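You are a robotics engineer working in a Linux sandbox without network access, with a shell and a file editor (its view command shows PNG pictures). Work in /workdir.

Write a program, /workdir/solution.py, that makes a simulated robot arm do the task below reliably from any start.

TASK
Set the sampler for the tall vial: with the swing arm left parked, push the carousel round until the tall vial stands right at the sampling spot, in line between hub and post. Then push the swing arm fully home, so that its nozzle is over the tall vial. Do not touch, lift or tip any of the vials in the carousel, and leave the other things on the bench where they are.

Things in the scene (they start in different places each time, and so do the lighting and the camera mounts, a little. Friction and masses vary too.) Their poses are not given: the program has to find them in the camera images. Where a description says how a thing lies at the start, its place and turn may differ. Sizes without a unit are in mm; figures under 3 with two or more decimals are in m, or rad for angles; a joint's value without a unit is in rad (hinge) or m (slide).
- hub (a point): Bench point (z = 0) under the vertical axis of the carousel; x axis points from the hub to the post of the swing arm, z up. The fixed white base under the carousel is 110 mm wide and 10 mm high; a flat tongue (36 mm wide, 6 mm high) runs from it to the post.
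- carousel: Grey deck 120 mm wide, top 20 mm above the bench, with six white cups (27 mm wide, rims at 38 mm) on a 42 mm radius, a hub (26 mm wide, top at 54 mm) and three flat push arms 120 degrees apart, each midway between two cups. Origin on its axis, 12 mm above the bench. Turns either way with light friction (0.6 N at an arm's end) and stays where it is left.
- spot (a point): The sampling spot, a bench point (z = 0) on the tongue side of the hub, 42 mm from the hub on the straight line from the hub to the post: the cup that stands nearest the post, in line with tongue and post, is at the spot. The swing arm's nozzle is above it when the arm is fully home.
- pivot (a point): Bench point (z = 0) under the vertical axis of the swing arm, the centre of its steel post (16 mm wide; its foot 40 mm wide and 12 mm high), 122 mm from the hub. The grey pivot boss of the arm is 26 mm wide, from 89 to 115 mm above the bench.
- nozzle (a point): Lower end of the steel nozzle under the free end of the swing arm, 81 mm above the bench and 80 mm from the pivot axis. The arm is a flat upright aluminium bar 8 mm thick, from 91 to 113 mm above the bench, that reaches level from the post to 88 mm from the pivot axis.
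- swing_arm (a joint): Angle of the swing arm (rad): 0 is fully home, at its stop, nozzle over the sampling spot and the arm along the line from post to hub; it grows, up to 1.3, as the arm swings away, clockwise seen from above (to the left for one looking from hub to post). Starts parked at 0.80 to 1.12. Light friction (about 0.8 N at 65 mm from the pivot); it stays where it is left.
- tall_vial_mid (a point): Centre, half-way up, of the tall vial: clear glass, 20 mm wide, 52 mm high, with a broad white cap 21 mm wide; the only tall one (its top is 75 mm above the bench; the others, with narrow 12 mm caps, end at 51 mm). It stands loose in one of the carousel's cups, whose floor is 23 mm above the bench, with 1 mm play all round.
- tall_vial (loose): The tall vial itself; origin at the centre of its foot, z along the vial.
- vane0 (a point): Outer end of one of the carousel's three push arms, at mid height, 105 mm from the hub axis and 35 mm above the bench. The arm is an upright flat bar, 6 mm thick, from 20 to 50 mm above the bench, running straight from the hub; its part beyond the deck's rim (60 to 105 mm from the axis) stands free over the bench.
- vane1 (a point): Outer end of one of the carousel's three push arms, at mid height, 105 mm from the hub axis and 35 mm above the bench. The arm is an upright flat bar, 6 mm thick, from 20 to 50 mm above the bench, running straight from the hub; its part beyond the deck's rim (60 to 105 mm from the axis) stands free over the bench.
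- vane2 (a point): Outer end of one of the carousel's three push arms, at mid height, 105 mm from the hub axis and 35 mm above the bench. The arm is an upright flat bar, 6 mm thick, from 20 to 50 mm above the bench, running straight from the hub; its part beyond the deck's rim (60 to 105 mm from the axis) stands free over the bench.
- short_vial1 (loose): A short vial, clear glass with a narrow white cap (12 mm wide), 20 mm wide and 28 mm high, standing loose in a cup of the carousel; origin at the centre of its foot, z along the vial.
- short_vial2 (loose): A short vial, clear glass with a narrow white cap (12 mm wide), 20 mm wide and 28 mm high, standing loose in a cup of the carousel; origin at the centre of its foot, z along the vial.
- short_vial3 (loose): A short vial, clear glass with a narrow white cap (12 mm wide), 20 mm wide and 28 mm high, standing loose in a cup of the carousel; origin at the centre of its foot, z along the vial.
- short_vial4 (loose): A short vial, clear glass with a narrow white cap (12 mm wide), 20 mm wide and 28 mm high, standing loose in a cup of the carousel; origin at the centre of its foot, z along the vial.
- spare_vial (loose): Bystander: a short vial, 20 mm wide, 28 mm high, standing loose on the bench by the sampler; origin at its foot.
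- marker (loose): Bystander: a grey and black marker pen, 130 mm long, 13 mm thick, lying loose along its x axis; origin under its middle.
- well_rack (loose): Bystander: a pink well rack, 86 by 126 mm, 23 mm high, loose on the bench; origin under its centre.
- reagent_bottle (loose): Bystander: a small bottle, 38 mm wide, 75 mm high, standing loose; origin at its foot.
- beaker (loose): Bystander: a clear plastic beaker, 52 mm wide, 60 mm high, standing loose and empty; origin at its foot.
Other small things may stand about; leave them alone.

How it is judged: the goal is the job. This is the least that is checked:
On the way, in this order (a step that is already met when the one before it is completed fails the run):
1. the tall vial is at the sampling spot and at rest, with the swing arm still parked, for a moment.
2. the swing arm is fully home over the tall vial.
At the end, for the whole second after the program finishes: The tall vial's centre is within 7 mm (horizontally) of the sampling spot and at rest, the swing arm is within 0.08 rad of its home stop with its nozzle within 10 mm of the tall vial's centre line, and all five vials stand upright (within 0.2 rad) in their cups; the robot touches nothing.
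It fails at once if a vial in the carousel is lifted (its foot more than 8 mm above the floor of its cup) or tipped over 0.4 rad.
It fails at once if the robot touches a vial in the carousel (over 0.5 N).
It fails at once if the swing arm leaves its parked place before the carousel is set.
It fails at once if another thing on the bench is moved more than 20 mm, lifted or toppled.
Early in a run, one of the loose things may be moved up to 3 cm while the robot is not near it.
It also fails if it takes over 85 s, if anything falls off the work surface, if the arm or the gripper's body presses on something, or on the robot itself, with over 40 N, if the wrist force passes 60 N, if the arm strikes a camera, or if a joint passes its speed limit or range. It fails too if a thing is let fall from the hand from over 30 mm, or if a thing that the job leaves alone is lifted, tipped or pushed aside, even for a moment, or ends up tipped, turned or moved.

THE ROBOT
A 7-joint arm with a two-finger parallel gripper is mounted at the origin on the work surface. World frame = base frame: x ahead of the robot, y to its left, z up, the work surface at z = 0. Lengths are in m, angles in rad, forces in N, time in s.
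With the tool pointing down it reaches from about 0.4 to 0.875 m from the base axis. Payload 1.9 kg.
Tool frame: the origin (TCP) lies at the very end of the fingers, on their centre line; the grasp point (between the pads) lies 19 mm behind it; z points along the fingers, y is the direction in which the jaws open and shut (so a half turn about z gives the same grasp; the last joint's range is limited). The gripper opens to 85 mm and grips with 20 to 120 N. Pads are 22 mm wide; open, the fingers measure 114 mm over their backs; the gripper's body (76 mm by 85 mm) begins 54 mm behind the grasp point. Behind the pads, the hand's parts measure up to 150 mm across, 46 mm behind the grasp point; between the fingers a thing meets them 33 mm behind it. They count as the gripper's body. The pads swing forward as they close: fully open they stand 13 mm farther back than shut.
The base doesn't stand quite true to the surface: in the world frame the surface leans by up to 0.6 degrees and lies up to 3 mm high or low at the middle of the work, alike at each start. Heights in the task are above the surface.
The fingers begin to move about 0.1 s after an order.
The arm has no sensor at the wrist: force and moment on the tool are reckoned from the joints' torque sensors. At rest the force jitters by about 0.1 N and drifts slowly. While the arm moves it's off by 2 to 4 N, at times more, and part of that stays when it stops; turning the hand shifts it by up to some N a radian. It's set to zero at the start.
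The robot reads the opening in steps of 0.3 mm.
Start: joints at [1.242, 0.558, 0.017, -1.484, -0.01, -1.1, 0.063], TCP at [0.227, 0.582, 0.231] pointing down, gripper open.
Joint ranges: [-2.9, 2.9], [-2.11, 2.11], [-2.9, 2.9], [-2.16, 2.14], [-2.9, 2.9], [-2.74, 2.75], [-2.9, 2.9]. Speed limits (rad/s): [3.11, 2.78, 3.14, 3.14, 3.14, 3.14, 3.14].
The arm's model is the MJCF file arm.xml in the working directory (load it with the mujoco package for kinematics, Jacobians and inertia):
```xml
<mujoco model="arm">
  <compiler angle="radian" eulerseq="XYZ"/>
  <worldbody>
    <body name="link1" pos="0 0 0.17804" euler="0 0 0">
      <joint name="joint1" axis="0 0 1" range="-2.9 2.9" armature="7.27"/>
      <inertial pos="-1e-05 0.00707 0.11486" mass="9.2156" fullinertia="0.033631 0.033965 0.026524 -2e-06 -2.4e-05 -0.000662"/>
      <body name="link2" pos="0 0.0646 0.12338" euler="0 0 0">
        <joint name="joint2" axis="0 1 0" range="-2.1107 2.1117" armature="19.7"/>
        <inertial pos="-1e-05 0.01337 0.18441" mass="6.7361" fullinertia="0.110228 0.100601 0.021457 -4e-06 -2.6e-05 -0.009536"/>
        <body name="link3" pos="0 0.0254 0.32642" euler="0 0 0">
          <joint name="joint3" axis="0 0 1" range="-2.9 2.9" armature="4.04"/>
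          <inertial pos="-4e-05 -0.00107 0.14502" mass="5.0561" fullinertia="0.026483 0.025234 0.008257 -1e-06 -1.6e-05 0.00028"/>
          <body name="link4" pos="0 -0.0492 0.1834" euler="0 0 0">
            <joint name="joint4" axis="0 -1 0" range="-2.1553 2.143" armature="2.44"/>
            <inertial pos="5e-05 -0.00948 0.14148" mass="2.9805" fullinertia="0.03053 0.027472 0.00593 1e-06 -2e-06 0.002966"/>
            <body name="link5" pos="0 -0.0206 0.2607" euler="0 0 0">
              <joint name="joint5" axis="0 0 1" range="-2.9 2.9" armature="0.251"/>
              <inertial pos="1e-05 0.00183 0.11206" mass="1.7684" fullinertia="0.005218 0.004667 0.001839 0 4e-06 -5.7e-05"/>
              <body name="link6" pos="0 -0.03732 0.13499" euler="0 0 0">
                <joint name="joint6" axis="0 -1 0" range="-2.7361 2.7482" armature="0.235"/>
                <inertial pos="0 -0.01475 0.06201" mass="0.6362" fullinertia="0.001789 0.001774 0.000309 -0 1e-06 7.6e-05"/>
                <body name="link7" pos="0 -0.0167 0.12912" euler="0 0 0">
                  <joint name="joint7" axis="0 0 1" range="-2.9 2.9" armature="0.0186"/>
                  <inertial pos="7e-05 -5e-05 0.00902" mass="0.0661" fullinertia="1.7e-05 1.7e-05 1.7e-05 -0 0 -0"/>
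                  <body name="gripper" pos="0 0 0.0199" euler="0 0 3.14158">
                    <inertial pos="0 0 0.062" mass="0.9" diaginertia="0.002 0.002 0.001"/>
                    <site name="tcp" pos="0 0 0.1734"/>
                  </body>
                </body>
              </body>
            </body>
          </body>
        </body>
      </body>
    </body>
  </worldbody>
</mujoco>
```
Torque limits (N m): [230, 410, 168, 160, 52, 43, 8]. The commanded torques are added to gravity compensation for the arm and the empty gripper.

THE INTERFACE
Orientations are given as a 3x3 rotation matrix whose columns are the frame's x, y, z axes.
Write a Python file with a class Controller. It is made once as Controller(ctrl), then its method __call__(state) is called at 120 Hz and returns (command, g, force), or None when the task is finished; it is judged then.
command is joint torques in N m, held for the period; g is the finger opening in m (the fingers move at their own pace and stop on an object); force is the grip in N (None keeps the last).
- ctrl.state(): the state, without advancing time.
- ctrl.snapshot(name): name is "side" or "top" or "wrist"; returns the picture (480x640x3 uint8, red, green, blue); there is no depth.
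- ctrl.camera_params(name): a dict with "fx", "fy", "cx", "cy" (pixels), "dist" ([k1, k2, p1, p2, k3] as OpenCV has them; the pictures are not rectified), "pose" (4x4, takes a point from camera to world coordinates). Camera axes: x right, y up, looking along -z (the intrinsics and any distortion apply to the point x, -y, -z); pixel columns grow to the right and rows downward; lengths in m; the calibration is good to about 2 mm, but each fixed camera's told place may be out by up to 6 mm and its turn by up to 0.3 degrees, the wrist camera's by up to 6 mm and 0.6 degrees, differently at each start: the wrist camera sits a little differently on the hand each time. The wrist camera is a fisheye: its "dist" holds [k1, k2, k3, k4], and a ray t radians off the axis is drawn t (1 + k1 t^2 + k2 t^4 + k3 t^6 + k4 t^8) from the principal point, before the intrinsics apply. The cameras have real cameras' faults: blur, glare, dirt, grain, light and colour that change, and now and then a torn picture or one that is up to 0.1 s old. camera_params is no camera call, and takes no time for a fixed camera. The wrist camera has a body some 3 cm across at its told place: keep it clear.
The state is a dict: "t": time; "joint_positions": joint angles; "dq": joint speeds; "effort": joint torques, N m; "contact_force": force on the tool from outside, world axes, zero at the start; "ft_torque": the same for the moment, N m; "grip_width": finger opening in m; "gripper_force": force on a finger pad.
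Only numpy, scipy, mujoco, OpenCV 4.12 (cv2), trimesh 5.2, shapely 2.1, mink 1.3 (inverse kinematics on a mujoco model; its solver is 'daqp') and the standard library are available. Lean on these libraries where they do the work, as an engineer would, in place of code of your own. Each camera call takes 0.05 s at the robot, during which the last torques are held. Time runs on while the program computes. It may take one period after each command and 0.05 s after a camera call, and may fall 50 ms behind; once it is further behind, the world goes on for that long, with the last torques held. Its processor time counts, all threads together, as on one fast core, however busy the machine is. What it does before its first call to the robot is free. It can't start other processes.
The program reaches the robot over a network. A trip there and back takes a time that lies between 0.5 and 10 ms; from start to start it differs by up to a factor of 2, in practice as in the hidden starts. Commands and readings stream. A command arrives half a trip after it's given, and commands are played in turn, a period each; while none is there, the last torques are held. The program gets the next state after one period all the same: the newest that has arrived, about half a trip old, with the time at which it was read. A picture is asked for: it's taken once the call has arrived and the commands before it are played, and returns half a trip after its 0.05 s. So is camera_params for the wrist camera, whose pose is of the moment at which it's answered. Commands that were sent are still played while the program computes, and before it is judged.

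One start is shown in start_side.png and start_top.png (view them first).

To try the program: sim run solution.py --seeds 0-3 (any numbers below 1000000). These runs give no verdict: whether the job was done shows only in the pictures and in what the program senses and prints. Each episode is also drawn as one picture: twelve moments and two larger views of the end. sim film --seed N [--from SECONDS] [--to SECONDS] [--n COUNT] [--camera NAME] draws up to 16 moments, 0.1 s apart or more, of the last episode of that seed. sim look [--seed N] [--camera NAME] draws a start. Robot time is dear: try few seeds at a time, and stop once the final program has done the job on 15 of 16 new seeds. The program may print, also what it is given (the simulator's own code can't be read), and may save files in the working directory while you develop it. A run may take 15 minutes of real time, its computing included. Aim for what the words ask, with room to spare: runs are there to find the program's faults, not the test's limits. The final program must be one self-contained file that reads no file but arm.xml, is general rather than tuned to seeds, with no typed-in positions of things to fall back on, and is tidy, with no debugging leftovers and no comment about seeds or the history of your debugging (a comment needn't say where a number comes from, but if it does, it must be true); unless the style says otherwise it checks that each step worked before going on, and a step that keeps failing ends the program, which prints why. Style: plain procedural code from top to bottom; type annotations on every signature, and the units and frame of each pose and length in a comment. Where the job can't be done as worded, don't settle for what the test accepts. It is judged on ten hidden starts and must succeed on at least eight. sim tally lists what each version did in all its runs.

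View /workdir/start_side.png

View /workdir/start_top.png

```bash
cd /workdir; ls -la; sim --help; sim run --help; sim look --help; sim film --help; nproc; python -V
```

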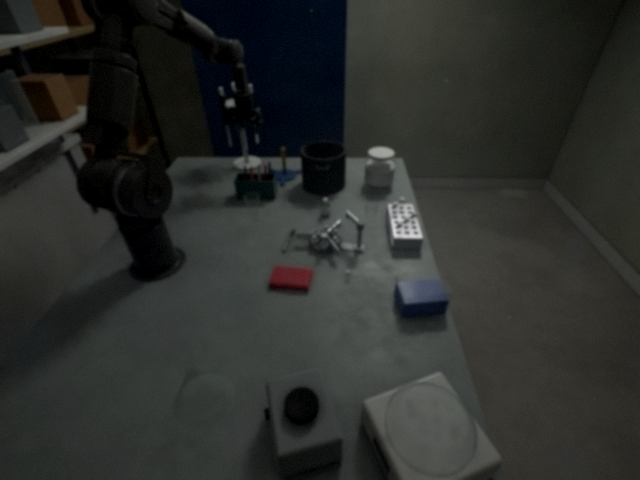

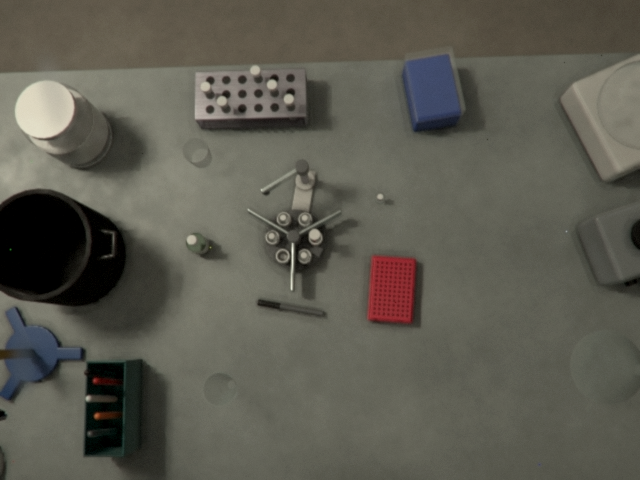

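```text
total 748
drwxr-xr-x  3 agent agent   4096 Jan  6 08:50 .
drwxr-xr-x 23 root  root    4096 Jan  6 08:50 ..
-rw-r--r--  1 agent agent   2421 Jan  1  1970 arm.xml
drwxr-xr-x  2 agent agent   4096 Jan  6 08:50 pics
-rw-r--r--  1 agent agent 376870 Jan  1  1970 start_side.png
-rw-r--r--  1 agent agent 366293 Jan  1  1970 start_top.png
usage: sim [-h] {run,look,film,tally} ...

positional arguments:
  {run,look,film,tally}

options:
  -h, --help            show this help message and exit
usage: sim run [-h] [--seeds SEEDS] [--film] program

positional arguments:
  program

options:
  -h, --help     show this help message and exit
  --seeds SEEDS
  --film
usage: sim look [-h] [--seed SEED] [--camera CAMERA]

options:
  -h, --help       show this help message and exit
  --seed SEED
  --camera CAMERA
usage: sim film [-h] [--seed SEED] [--from START] [--to STOP] [--n N]
                [--camera CAMERA]

options:
  -h, --help       show this help message and exit
  --seed SEED
  --from START
  --to STOP
  --n N
  --camera CAMERA
4
Python 3.13.15
```

```bash
cd /workdir; for s in 0 1 2 3 4 5 6 7; do sim look --seed $s --camera top; done; sim look --seed 0 --camera wrist; ls pics; sim tally
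```

```text
picture: /workdir/pics/look_1.png
picture: /workdir/pics/look_2.png
picture: /workdir/pics/look_3.png
picture: /workdir/pics/look_4.png
picture: /workdir/pics/look_5.png
picture: /workdir/pics/look_6.png
picture: /workdir/pics/look_7.png
picture: /workdir/pics/look_8.png
picture: /workdir/pics/look_9.png
look_1.png
look_2.png
look_3.png
look_4.png
look_5.png
look_6.png
look_7.png
look_8.png
look_9.png
no runs yet
```

```bash
cd /workdir; python -c "
import cv2,numpy as np
I=[cv2.imread(f'pics/look_{i}.png') for i in range(1,10)]
print([i.shape for i in I])
cv2.imwrite('m.png',np.vstack([np.hstack(I[3*r:3*r+3]) for r in range(3)]))"
```

View /workdir/m.png

```text
[(480, 640, 3), (480, 640, 3), (480, 640, 3), (480, 640, 3), (480, 640, 3), (480, 640, 3), (480, 640, 3), (480, 640, 3), (480, 640, 3)]
```

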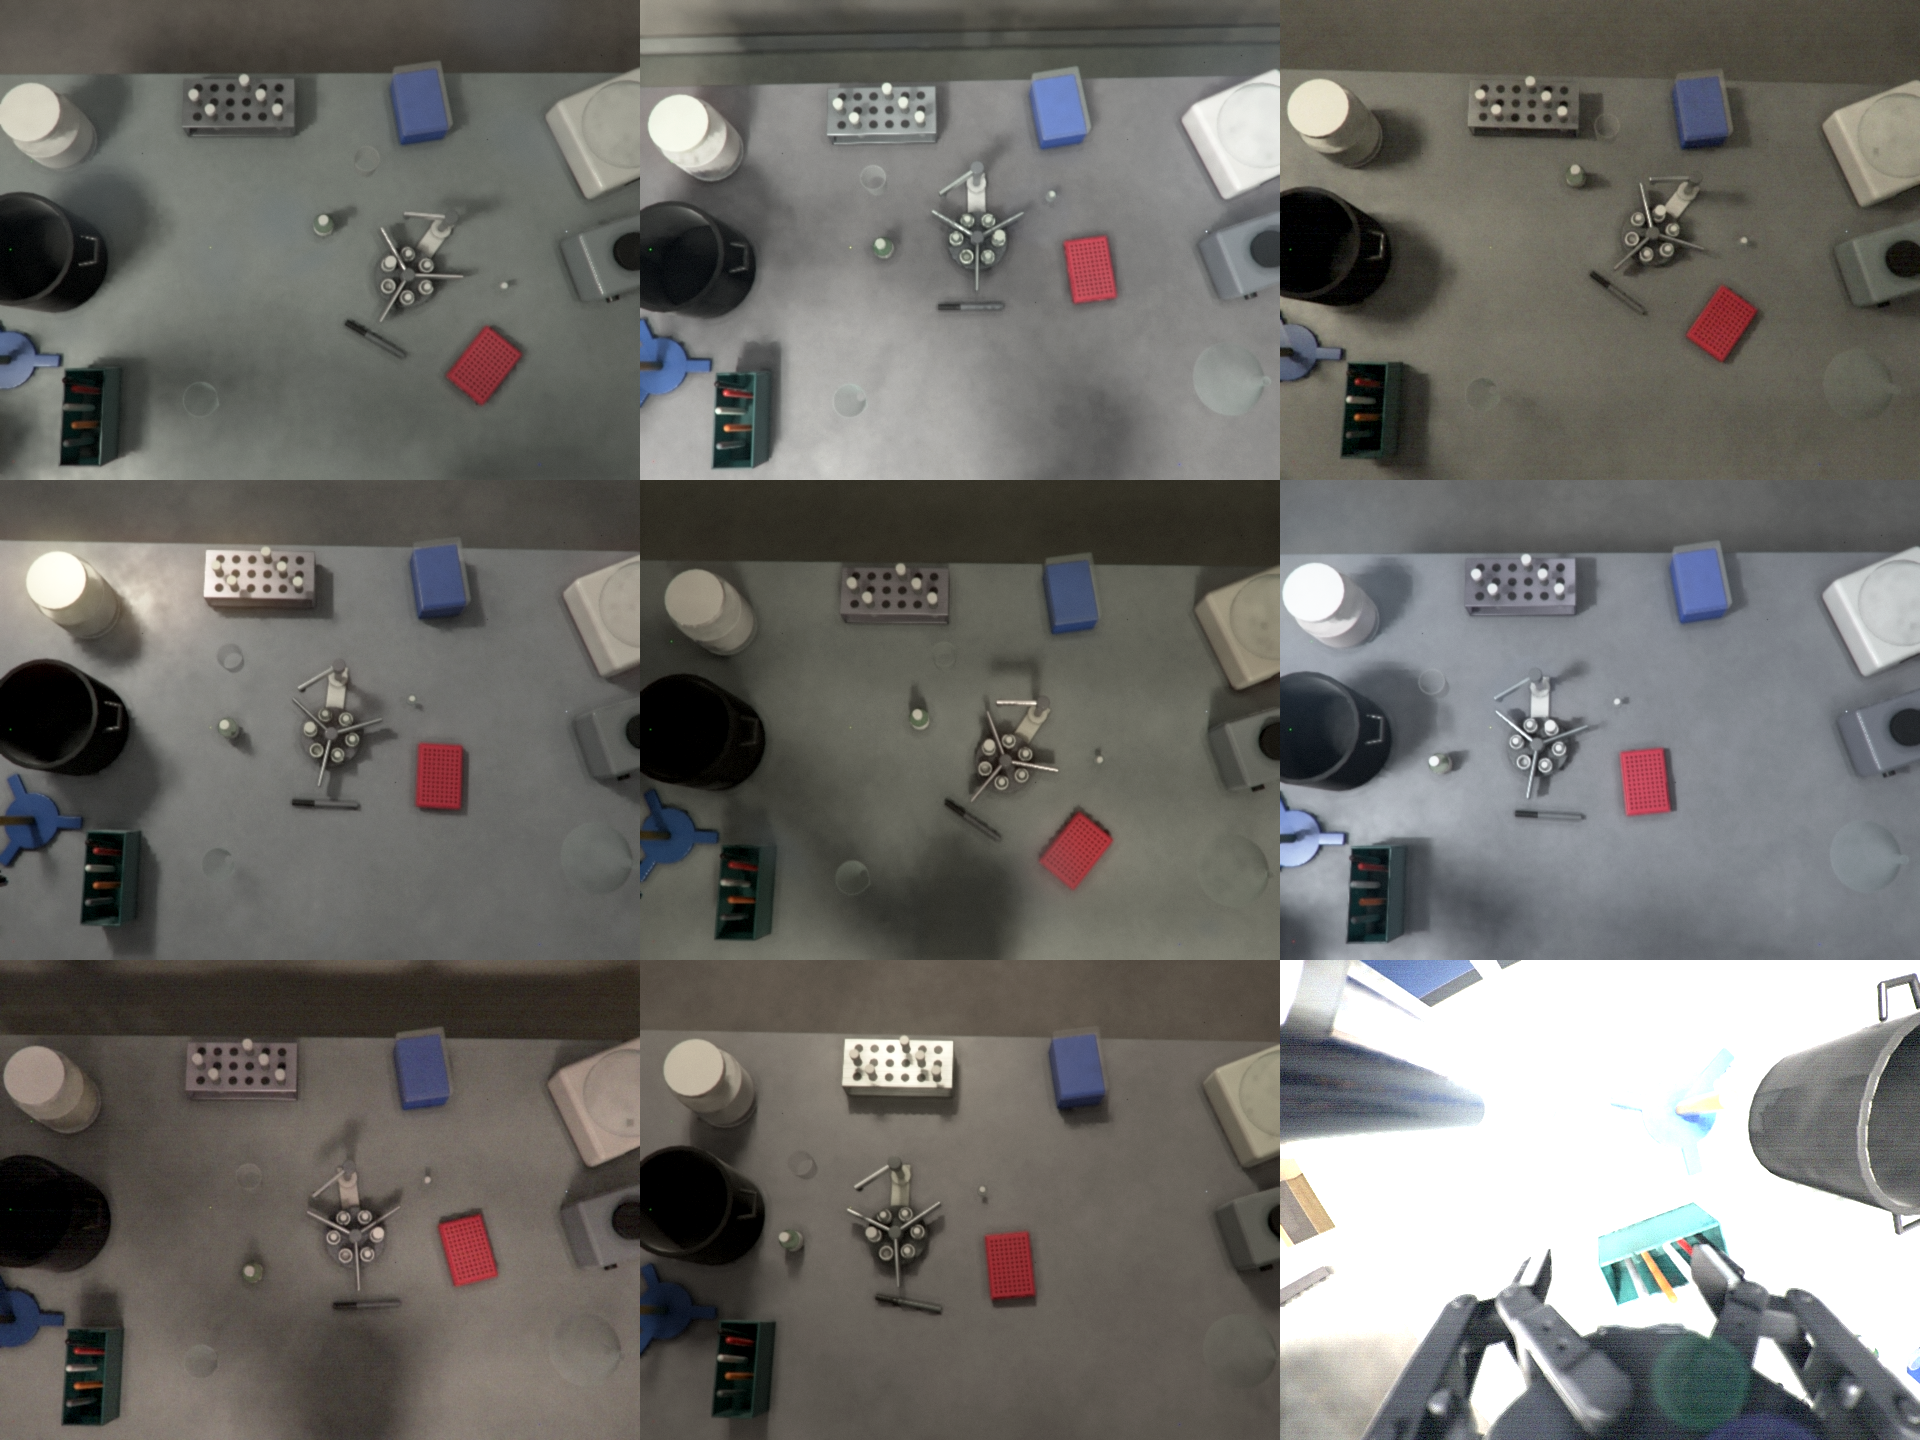

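```bash
cd /workdir; python -c "
import cv2,numpy as np
C=[(410,262),(337,225),(375,222),(333,240),(368,268),(257,250),(354,260),(256,258)]
I=[cv2.resize(cv2.imread(f'pics/look_{i+1}.png')[y-80:y+80,x-80:x+80],None,fx=3,fy=3,interpolation=cv2.INTER_CUBIC) for i,(x,y) in enumerate(C)]
cv2.imwrite('m.png',np.vstack([np.hstack(I[4*r:4*r+4]) for r in range(2)]))"
cat > probe.py <<'E'
import numpy as np, mujoco, cv2
np.set_printoptions(precision=4,suppress=True)
class Controller:
    def __init__(s,ctrl):
        st=ctrl.state();print(st)
        for n in ['top','side','wrist']: print(n,ctrl.camera_params(n))
        m=mujoco.MjModel.from_xml_path('arm.xml');d=mujoco.MjData(m);d.qpos[:]=st['joint_positions'];mujoco.mj_forward(m,d)
        T=np.eye(4);T[:3,:3]=d.site_xmat[0].reshape(3,3);T[:3,3]=d.site_xpos[0];print(T)
        print(np.linalg.inv(T)@np.array(ctrl.camera_params('wrist')['pose']))
    def __call__(s,st): return None
E
sim run probe.py --seeds 0
```

View /workdir/m.png

```text
seed 0: ran (1.3 s)
  peaks (forces smoothed over 0.04 s; joint_speed as a share of its limit): {'wrist_N': 0.04, 'joint_speed': 0.0}
  printed:
    {'t': 0.0, 'joint_positions': array([ 1.2422,  0.5589,  0.0174, -1.4848, -0.0102, -1.0996,  0.0626]), 'dq': array([-0.0012, -0.0005, -0.001 , -0.    ,  0.0006,  0.0019,  0.0002]), 'effort': array([ -0.4318, -50.5005,  -2.5459,  14.9865,  -0.7364,   0.0014,
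             0.042 ]), 'contact_force': array([0., 0., 0.]), 'ft_torque': array([-0.0018, -0.0012, -0.0027]), 'gripper_force': 0.0, 'grip_width': 0.085484}
    top {'fx': 614.5333333333333, 'fy': 614.5333333333333, 'cx': 326.0333333333333, 'cy': 254.4333333333333, 'dist': array([-0.0057,  0.    ,  0.    ,  0.    ,  0.    ]), 'pose': array([[-0.0073,  0.9885, -0.1511,  0.3834],
           [-1.    , -0.0071,  0.0016,  0.0303],
           [ 0.0005,  0.1511,  0.9885,  1.2112],
           [ 0.    ,  0.    ,  0.    ,  1.    ]])}
    side {'fx': 350.08, 'fy': 350.08, 'cx': 318.3, 'cy': 240.22, 'dist': array([0., 0., 0., 0., 0.]), 'pose': array([[ 0.9984, -0.0342,  0.0453,  0.6088],
           [ 0.0568,  0.5989, -0.7988, -0.8781],
           [ 0.0002,  0.8001,  0.5998,  0.765 ],
           [ 0.    ,  0.    ,  0.    ,  1.    ]])}
    wrist {'fx': 237.05, 'fy': 237.6, 'cx': 319.5, 'cy': 239.5, 'dist': array([0.3497, 0.0012, 0.    , 0.    ]), 'pose': array([[ 0.9314,  0.3484,  0.1057,  0.2432],
           [-0.3641,  0.8919,  0.2681,  0.6544],
           [-0.0008, -0.2881,  0.9576,  0.3723],
           [ 0.    ,  0.    ,  0.    ,  1.    ]])}
    [[ 0.3633  0.9317 -0.0006  0.2269]
     [ 0.9317 -0.3633 -0.0015  0.582 ]
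     [-0.0016 -0.     -1.      0.2304]
     [ 0.      0.      0.      1.    ]]
    [[-0.0009  0.9581  0.2866  0.0731]
     [ 1.      0.0006  0.001  -0.0111]
     [ 0.0008  0.2866 -0.9581 -0.142 ]
     [ 0.      0.      0.      1.    ]]
1 run
```

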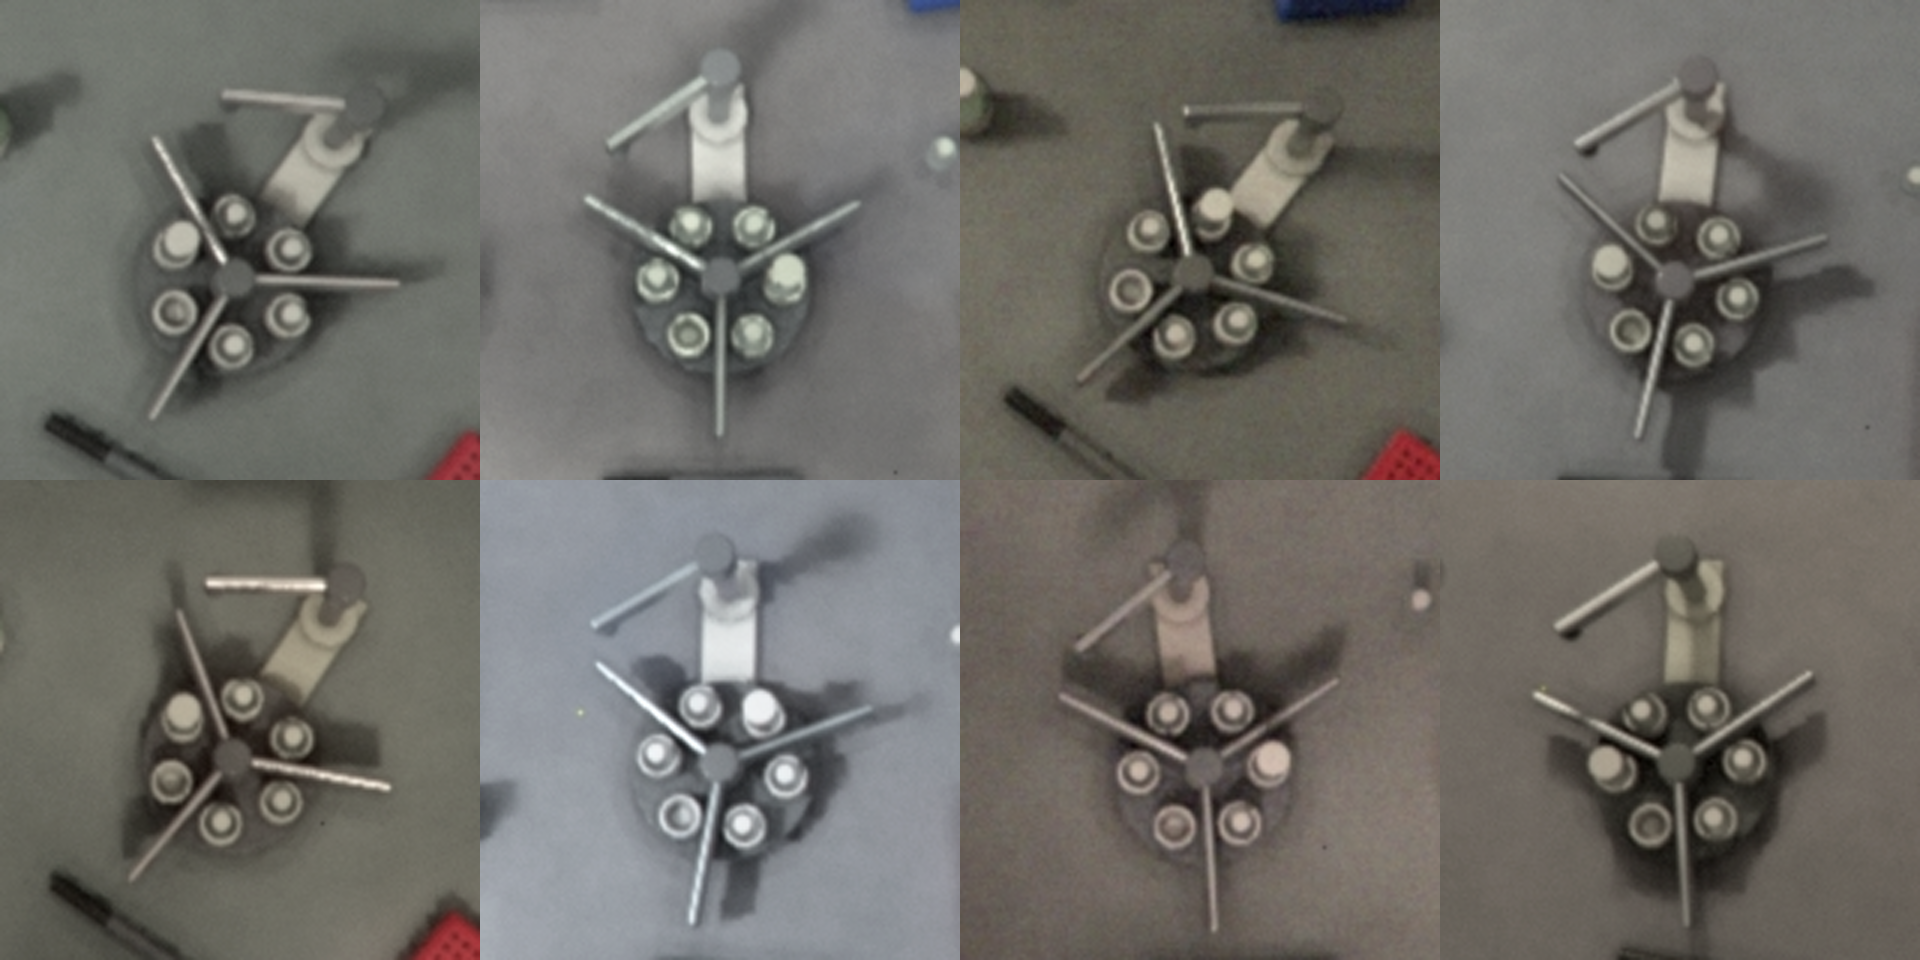

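```bash
cd /workdir; mkdir -p data; cat > coarse.py <<'E'
import numpy as np, cv2
def project(cam, pts):
    p=(pts-cam['pose'][:3,3])@cam['pose'][:3,:3]*[1,-1,-1]
    K=np.array([[cam['fx'],0,cam['cx']],[0,cam['fy'],cam['cy']],[0,0,1]])
    d=np.asarray(cam['dist'],float)
    xy=p[...,:2]/p[...,2:]
    r2=(xy**2).sum(-1,keepdims=True)
    if len(d)==4:
        r=np.sqrt(r2)+1e-12;t=np.arctan(r)
        xy=xy/r*t*(1+d[0]*t**2+d[1]*t**4)
    else: xy=xy*(1+d[0]*r2)
    return xy*[cam['fx'],cam['fy']]+[cam['cx'],cam['cy']]
def sample(g,cam,pts):
    uv=project(cam,pts).astype(np.float32)
    return cv2.remap(g,uv.reshape(-1,uv.shape[-2],2),None,cv2.INTER_LINEAR,borderMode=cv2.BORDER_REPLICATE).reshape(pts.shape[:-1])
def template(a,s=0.002):
    x,y=np.meshgrid(*[np.arange(-55,56)*s]*2,indexing='ij');z=(x+1j*y)*np.exp(-1j*a)
    t=np.where(abs(z)<0.06,-0.6,0.)
    for k in range(6): t[abs(z-0.042*np.exp(1j*(k+.5)*np.pi/3))<0.0135]=1
    for k in range(3):
        w=z*np.exp(-2j*np.pi*k/3);t[(abs(w.imag)<0.0035)&(w.real>0.013)&(w.real<0.105)]=1
    return flat(t.astype(np.float32))
def flat(g): return cv2.GaussianBlur(g,(0,0),1.0)-cv2.GaussianBlur(g,(0,0),7)
def find(img,cam):
    g=np.log(cv2.cvtColor(img,cv2.COLOR_RGB2GRAY).astype(np.float32)+10)
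    xs=np.arange(0.25,0.95,0.002);ys=np.arange(-0.5,0.5,0.002)
    X,Y=np.meshgrid(xs,ys,indexing='ij')
    m=flat(sample(g,cam,np.dstack([X,Y,X*0+0.045])))
    best=(-1,)
    for a in np.radians(np.arange(0,120,4)):
        r=cv2.matchTemplate(m,template(a),cv2.TM_CCOEFF_NORMED)
        _,v,_,(j,i)=cv2.minMaxLoc(r)
        if v>best[0]: r[max(i-25,0):i+25,max(j-25,0):j+25]=0;best=(v,xs[i+55],ys[j+55],a,r.max())
    v,x,y,a,sec=best
    an=np.radians(np.arange(-180,180,1.))
    def strip(lat):
        u,w=np.meshgrid(np.linspace(0.07,0.1,8),lat);z=x+1j*y+(u+1j*w).ravel()[None]*np.exp(1j*an)[:,None]
        return sample(g,cam,np.dstack([z.real,z.imag,z.real*0+0.006])).mean(1)
    s=np.minimum(strip([0.008,0.013])-strip([0.022,0.026]),strip([-0.008,-0.013])-strip([-0.022,-0.026]))
    return x,y,an[s.argmax()],a,v,sec,s.max(),s[abs(np.angle(np.exp(1j*(an-an[s.argmax()]))))>0.3].max()
if __name__=='__main__':
    cam={'fx': 614.53, 'fy': 614.53, 'cx': 326.03, 'cy': 254.43, 'dist': [-0.0057,0,0,0,0], 'pose': np.array([[-0.0073,  0.9885, -0.1511,  0.3834],[-1.    , -0.0071,  0.0016,  0.0303],[ 0.0005,  0.1511,  0.9885,  1.2112],[0,0,0,1]])}
    import time
    for i in range(1,9):
        t=time.time();print(np.round(find(cv2.imread(f'pics/look_{i}.png')[...,::-1],cam),3),time.time()-t)
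E
python coarse.py; python - <<'E'
import mink,inspect
print(inspect.signature(mink.solve_ik)); print(inspect.signature(mink.FrameTask)); import mujoco; print(mujoco.__version__); print(mujoco.mj_multiRay.__doc__); print(mujoco.mj_fullM.__doc__)
E
```

```text
[ 0.522 -0.126 -0.663  0.489  0.676  0.27   0.468  0.024] 0.147047758102417
[0.594 0.006 0.    1.047 0.71  0.301 0.553 0.002] 0.1231989860534668
[ 0.602 -0.06  -0.663  0.209  0.617  0.321  0.685  0.033] 0.14380741119384766
[ 0.562  0.02  -0.14   0.838  0.582  0.283  0.416  0.199] 0.13615751266479492
[ 0.51  -0.046 -0.576  0.349  0.671  0.283  0.383  0.01 ] 0.13913202285766602
[ 0.544  0.162 -0.017  0.908  0.621  0.296  0.484  0.096] 0.13142156600952148
[ 0.52  -0.026  0.087  1.117  0.704  0.286  0.432  0.012] 0.13184833526611328
[ 0.528  0.164 -0.977  1.117  0.649  0.271  0.186  0.165] 0.12998676300048828
(configuration: mink.configuration.Configuration, tasks: Sequence[mink.tasks.task.BaseTask], dt: float, solver: str, damping: float = 1e-12, safety_break: bool = False, limits: Optional[Sequence[mink.limits.limit.Limit]] = None, constraints: Optional[Sequence[mink.tasks.task.Task]] = None, **kwargs) -> numpy.ndarray
(frame_name: 'str | int', frame_type: 'str', position_cost: 'npt.ArrayLike', orientation_cost: 'npt.ArrayLike', gain: 'float' = 1.0, lm_damping: 'float' = 0.0)
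3.10.0
mj_multiRay(m: mujoco._structs.MjModel, d: mujoco._structs.MjData, pnt: typing.Annotated[numpy.typing.NDArray[numpy.float64], "[3, 1]"], vec: typing.Annotated[numpy.typing.NDArray[numpy.float64], "[m, 1]"], geomgroup: typing.Annotated[numpy.typing.NDArray[numpy.uint8], "[6, 1]"] | None, flg_static: bool, bodyexclude: typing.SupportsInt | typing.SupportsIndex, geomid: typing.Annotated[numpy.typing.NDArray[numpy.int32], "[m, 1]", "flags.writeable"], dist: typing.Annotated[numpy.typing.NDArray[numpy.float64], "[m, 1]", "flags.writeable"], normal: typing.Annotated[numpy.typing.NDArray[numpy.float64], "[m, 1]", "flags.writeable"] | None, nray: typing.SupportsInt | typing.SupportsIndex, cutoff: typing.SupportsFloat | typing.SupportsIndex) -> None

Intersect multiple rays emanating from a single point, compute normals if given. Similar semantics to mj_ray, but vec, normal and dist are arrays. Geoms further than cutoff are ignored.

mj_fullM(m: mujoco._structs.MjModel, d: mujoco._structs.MjData, dst: typing.Annotated[numpy.typing.NDArray[numpy.float64], "[m, n]", "flags.writeable", "flags.c_contiguous"]) -> None

Convert sparse inertia matrix into full (i.e. dense) matrix.
```

```bash
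cd /workdir; cat coarse.py | sed '/^if __name__/,$d' > gather.py; cat >> gather.py <<'E'
import mujoco, mink, pickle, time
np.set_printoptions(precision=4,suppress=True,linewidth=150)
DT=1/120
KP=np.array([4000,6000,2500,2500,350,250,25.]);KD=np.array([330,550,170,150,14,10,0.8])
def down(yaw): c,s=np.cos(yaw),np.sin(yaw);return np.array([[c,s,0],[s,-c,0],[0,0,-1.]])
class Controller:
    def __init__(s,ctrl):
        s.c=ctrl;s.m=mujoco.MjModel.from_xml_path('arm.xml');s.d=mujoco.MjData(s.m);s.cf=mink.Configuration(s.m)
        s.task=mink.FrameTask('tcp','site',1.,1.);s.post=mink.PostureTask(s.m,cost=np.array([0,0,1,0,1,0,0])*1e-2,gain=0.02);s.post.set_target(np.zeros(7))
        s.I=np.zeros(7);s.v=np.zeros(7);s.g=s.run();s.log=[];s.pics=[]
    def __call__(s,st):
        s.st=st;return next(s.g,None)
    def fk(s):
        s.d.qpos[:]=s.st['joint_positions'];mujoco.mj_kinematics(s.m,s.d);T=np.eye(4);T[:3,:3]=s.d.site_xmat[0].reshape(3,3);T[:3,3]=s.d.site_xpos[0];return T
    def step(s,p):
        s.task.set_target(mink.SE3.from_rotation_and_translation(mink.SO3.from_matrix(down(p[3])),p[:3]))
        v=mink.solve_ik(s.cf,[s.task,s.post],DT,'daqp',1e-6);q=s.cf.q;s.cf.integrate_inplace(v,DT)
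        s.d.qpos[:]=q;s.d.qvel[:]=v;s.d.qacc[:]=np.clip((v-s.v)/DT,-6,6);s.v=v
        mujoco.mj_inverse(s.m,s.d)
        e=q-s.st['joint_positions'];s.I+=3*KP*e*DT
        tau=s.d.qfrc_inverse+KP*e+KD*(v-s.st['dq'])+s.I;s.p=p
        s.log.append(np.r_[s.st['t'],p[:3],s.fk()[:3,3],e,s.I,tau,s.st['contact_force'],s.st['dq']])
        return tau,0.0,40
    def move(s,p,T):
        a=s.p.copy();p=np.array(p)
        for u in np.linspace(0,1,int(T/DT)): yield s.step(a+(p-a)*u**3*(10-15*u+6*u*u))
    def snap(s,n):
        im=s.c.snapshot(n);cam=s.c.camera_params(n);s.pics.append((n,im,cam,s.fk(),s.st['t']));return im,cam
    def run(s):
        s.m.opt.gravity[:]=0
        q0=s.st['joint_positions']
        x,y,yaw,*_=find(*s.snap('top'));s.snap('top');s.snap('side');s.snap('wrist')
        s.st=s.c.state();print('drift',s.st['t'],s.st['joint_positions']-q0)
        s.cf.update(s.st['joint_positions']);T=s.fk();s.p=np.r_[T[:3,3],np.arctan2(T[1,0],T[0,0])]
        yield from s.move(s.p+[0,0,0.1,0],1.)
        c=np.array([x+0.015,y])
        def view(a,z): return np.r_[c-down(a)[:2,:2]@[0.073,-0.011],z,a]
        yield from s.move(view(1.4,0.33),2.5)
        for a,z,T in [(1.4,0.17,1.5),(0,0.17,2),(-1.6,0.17,2)]:
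            yield from s.move(view(a,z),T);yield from s.move(s.p,0.5)
            s.snap('wrist');s.snap('top');s.snap('side')
            yield from s.move(s.p,0.5)
            s.snap('wrist')
            print(s.st['t'],s.fk()[:3,3]-s.p[:3],s.I,s.st['contact_force'],s.st['joint_positions'])
        pickle.dump((s.pics,np.array(s.log)),open(f'data/g_{x:.3f}_{y:.3f}.pkl','wb'))
E
sim run gather.py --seeds 0-1; ls data
```

```text
seed 0: ran (14.22 s, 0.12 s of it while the program computed)
  peaks (forces smoothed over 0.04 s; joint_speed as a share of its limit): {'wrist_N': 2.99, 'joint_speed': 0.52}
  printed:
    drift 0.3167 [ 0. -0.  0.  0.  0.  0. -0.]
    6.475 [ 0.      0.0007 -0.0005] [ 14.104   16.5777  11.5852 -12.0581  -3.0208   1.7364   0.0405] [-1.5671 -0.1211  0.5996] [-0.2978  0.5384 -0.0002 -1.7067  0.0029 -0.8968 -1.7016]
    9.675 [0.     0.0002 0.    ] [  6.835  -20.3468  -4.2022 -13.0255  -1.6657   1.9399   0.3367] [ 3.6634 -4.5048 -0.0013] [-0.2163  0.4046 -0.0002 -1.9441 -0.0005 -0.7929 -0.2129]
    12.875 [ 0.     -0.0006  0.0001] [ 6.8694 17.9403  2.4038 11.8626  1.6151 -1.9982  0.2852] [-1.1389 -9.4164 -0.2512] [-0.0348  0.4758 -0.0018 -1.8194 -0.0005 -0.8462  1.5695]
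seed 1: ran (14.23 s, 0.12 s of it while the program computed)
  peaks (forces smoothed over 0.04 s; joint_speed as a share of its limit): {'wrist_N': 2.99, 'joint_speed': 0.51}
  printed:
    drift 0.3167 [ 0. -0.  0.  0. -0. -0.  0.]
    6.475 [-0.0001 -0.     -0.0004] [ 14.3026  17.1086  10.7432 -12.1836   3.6837   1.7583  -0.0682] [1.1117 1.9308 1.388 ] [-0.033   0.5954 -0.0001 -1.6001  0.0003 -0.9463 -1.436 ]
    9.675 [-0.      0.0005 -0.    ] [  7.1803 -20.7229  -6.7082 -13.2692   4.5577   1.9398   0.3316] [-3.1205  0.0218  0.1931] [ 0.0811  0.4805 -0.0001 -1.8109  0.0003 -0.8502  0.0846]
    12.875 [-0.0001  0.0002 -0.    ] [ 8.2312 18.4511  3.4471 11.2537  0.3008 -1.9436  0.2936] [-4.7431  3.8885 -0.6027] [ 0.2113  0.5914 -0.0019 -1.6067  0.0035 -0.9434  1.8157]
seed 0 drawn, picture: /workdir/pics/film_3_0.png
seed 1 drawn, picture: /workdir/pics/film_3_1.png
2 run
g_0.522_-0.126.pkl
g_0.592_0.020.pkl
```

```bash
cd /workdir; python -c "
import cv2,numpy as np,pickle,glob
rows=[]
for f in sorted(glob.glob('data/g_*')):
    P,L=pickle.load(open(f,'rb'))
    W=[p for p in P if p[0]=='wrist']
    rows.append(np.hstack([W[i][1][...,::-1] for i in (1,3,5)]))
    for w in W: print(np.round((np.linalg.inv(w[3])@w[2]['pose'])[:3].ravel(),4))
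    print(np.abs(L[:,1:4]-L[:,4:7]).max(0))
rows.append(np.hstack([P[i][1][...,::-1] for i in (5,9,13)]))
cv2.imwrite('m.png',np.vstack(rows))"
```

View /workdir/m.png

```text
[-9.000e-04  9.581e-01  2.866e-01  7.310e-02  1.000e+00  6.000e-04
  1.000e-03 -1.110e-02  8.000e-04  2.866e-01 -9.581e-01 -1.420e-01]
[-9.000e-04  9.581e-01  2.866e-01  7.310e-02  1.000e+00  6.000e-04
  1.000e-03 -1.110e-02  8.000e-04  2.866e-01 -9.581e-01 -1.420e-01]
[-9.000e-04  9.581e-01  2.866e-01  7.310e-02  1.000e+00  6.000e-04
  1.000e-03 -1.110e-02  8.000e-04  2.866e-01 -9.581e-01 -1.420e-01]
[-9.000e-04  9.581e-01  2.866e-01  7.310e-02  1.000e+00  6.000e-04
  1.000e-03 -1.110e-02  8.000e-04  2.866e-01 -9.581e-01 -1.420e-01]
[-9.000e-04  9.581e-01  2.866e-01  7.310e-02  1.000e+00  6.000e-04
  1.000e-03 -1.110e-02  8.000e-04  2.866e-01 -9.581e-01 -1.420e-01]
[-9.000e-04  9.581e-01  2.866e-01  7.310e-02  1.000e+00  6.000e-04
  1.000e-03 -1.110e-02  8.000e-04  2.866e-01 -9.581e-01 -1.420e-01]
[-9.000e-04  9.581e-01  2.866e-01  7.310e-02  1.000e+00  6.000e-04
  1.000e-03 -1.110e-02  8.000e-04  2.866e-01 -9.581e-01 -1.420e-01]
[0.00622809 0.00538595 0.00455644]
[-9.000e-04  9.581e-01  2.866e-01  7.310e-02  1.000e+00  6.000e-04
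  1.000e-03 -1.110e-02  8.000e-04  2.866e-01 -9.581e-01 -1.420e-01]
[-9.000e-04  9.581e-01  2.866e-01  7.310e-02  1.000e+00  6.000e-04
  1.000e-03 -1.110e-02  8.000e-04  2.866e-01 -9.581e-01 -1.420e-01]
[-8.000e-04  9.581e-01  2.866e-01  7.320e-02  1.000e+00  5.000e-04
  1.000e-03 -1.110e-02  8.000e-04  2.866e-01 -9.581e-01 -1.420e-01]
[-9.000e-04  9.581e-01  2.866e-01  7.310e-02  1.000e+00  6.000e-04
  1.000e-03 -1.110e-02  8.000e-04  2.866e-01 -9.581e-01 -1.420e-01]
[-9.000e-04  9.581e-01  2.866e-01  7.310e-02  1.000e+00  6.000e-04
  1.000e-03 -1.110e-02  8.000e-04  2.866e-01 -9.581e-01 -1.420e-01]
[-9.000e-04  9.581e-01  2.866e-01  7.310e-02  1.000e+00  6.000e-04
  1.000e-03 -1.110e-02  8.000e-04  2.866e-01 -9.581e-01 -1.420e-01]
[-9.000e-04  9.581e-01  2.866e-01  7.310e-02  1.000e+00  6.000e-04
  1.000e-03 -1.110e-02  8.000e-04  2.866e-01 -9.581e-01 -1.420e-01]
[0.00588269 0.00440265 0.00457307]
```

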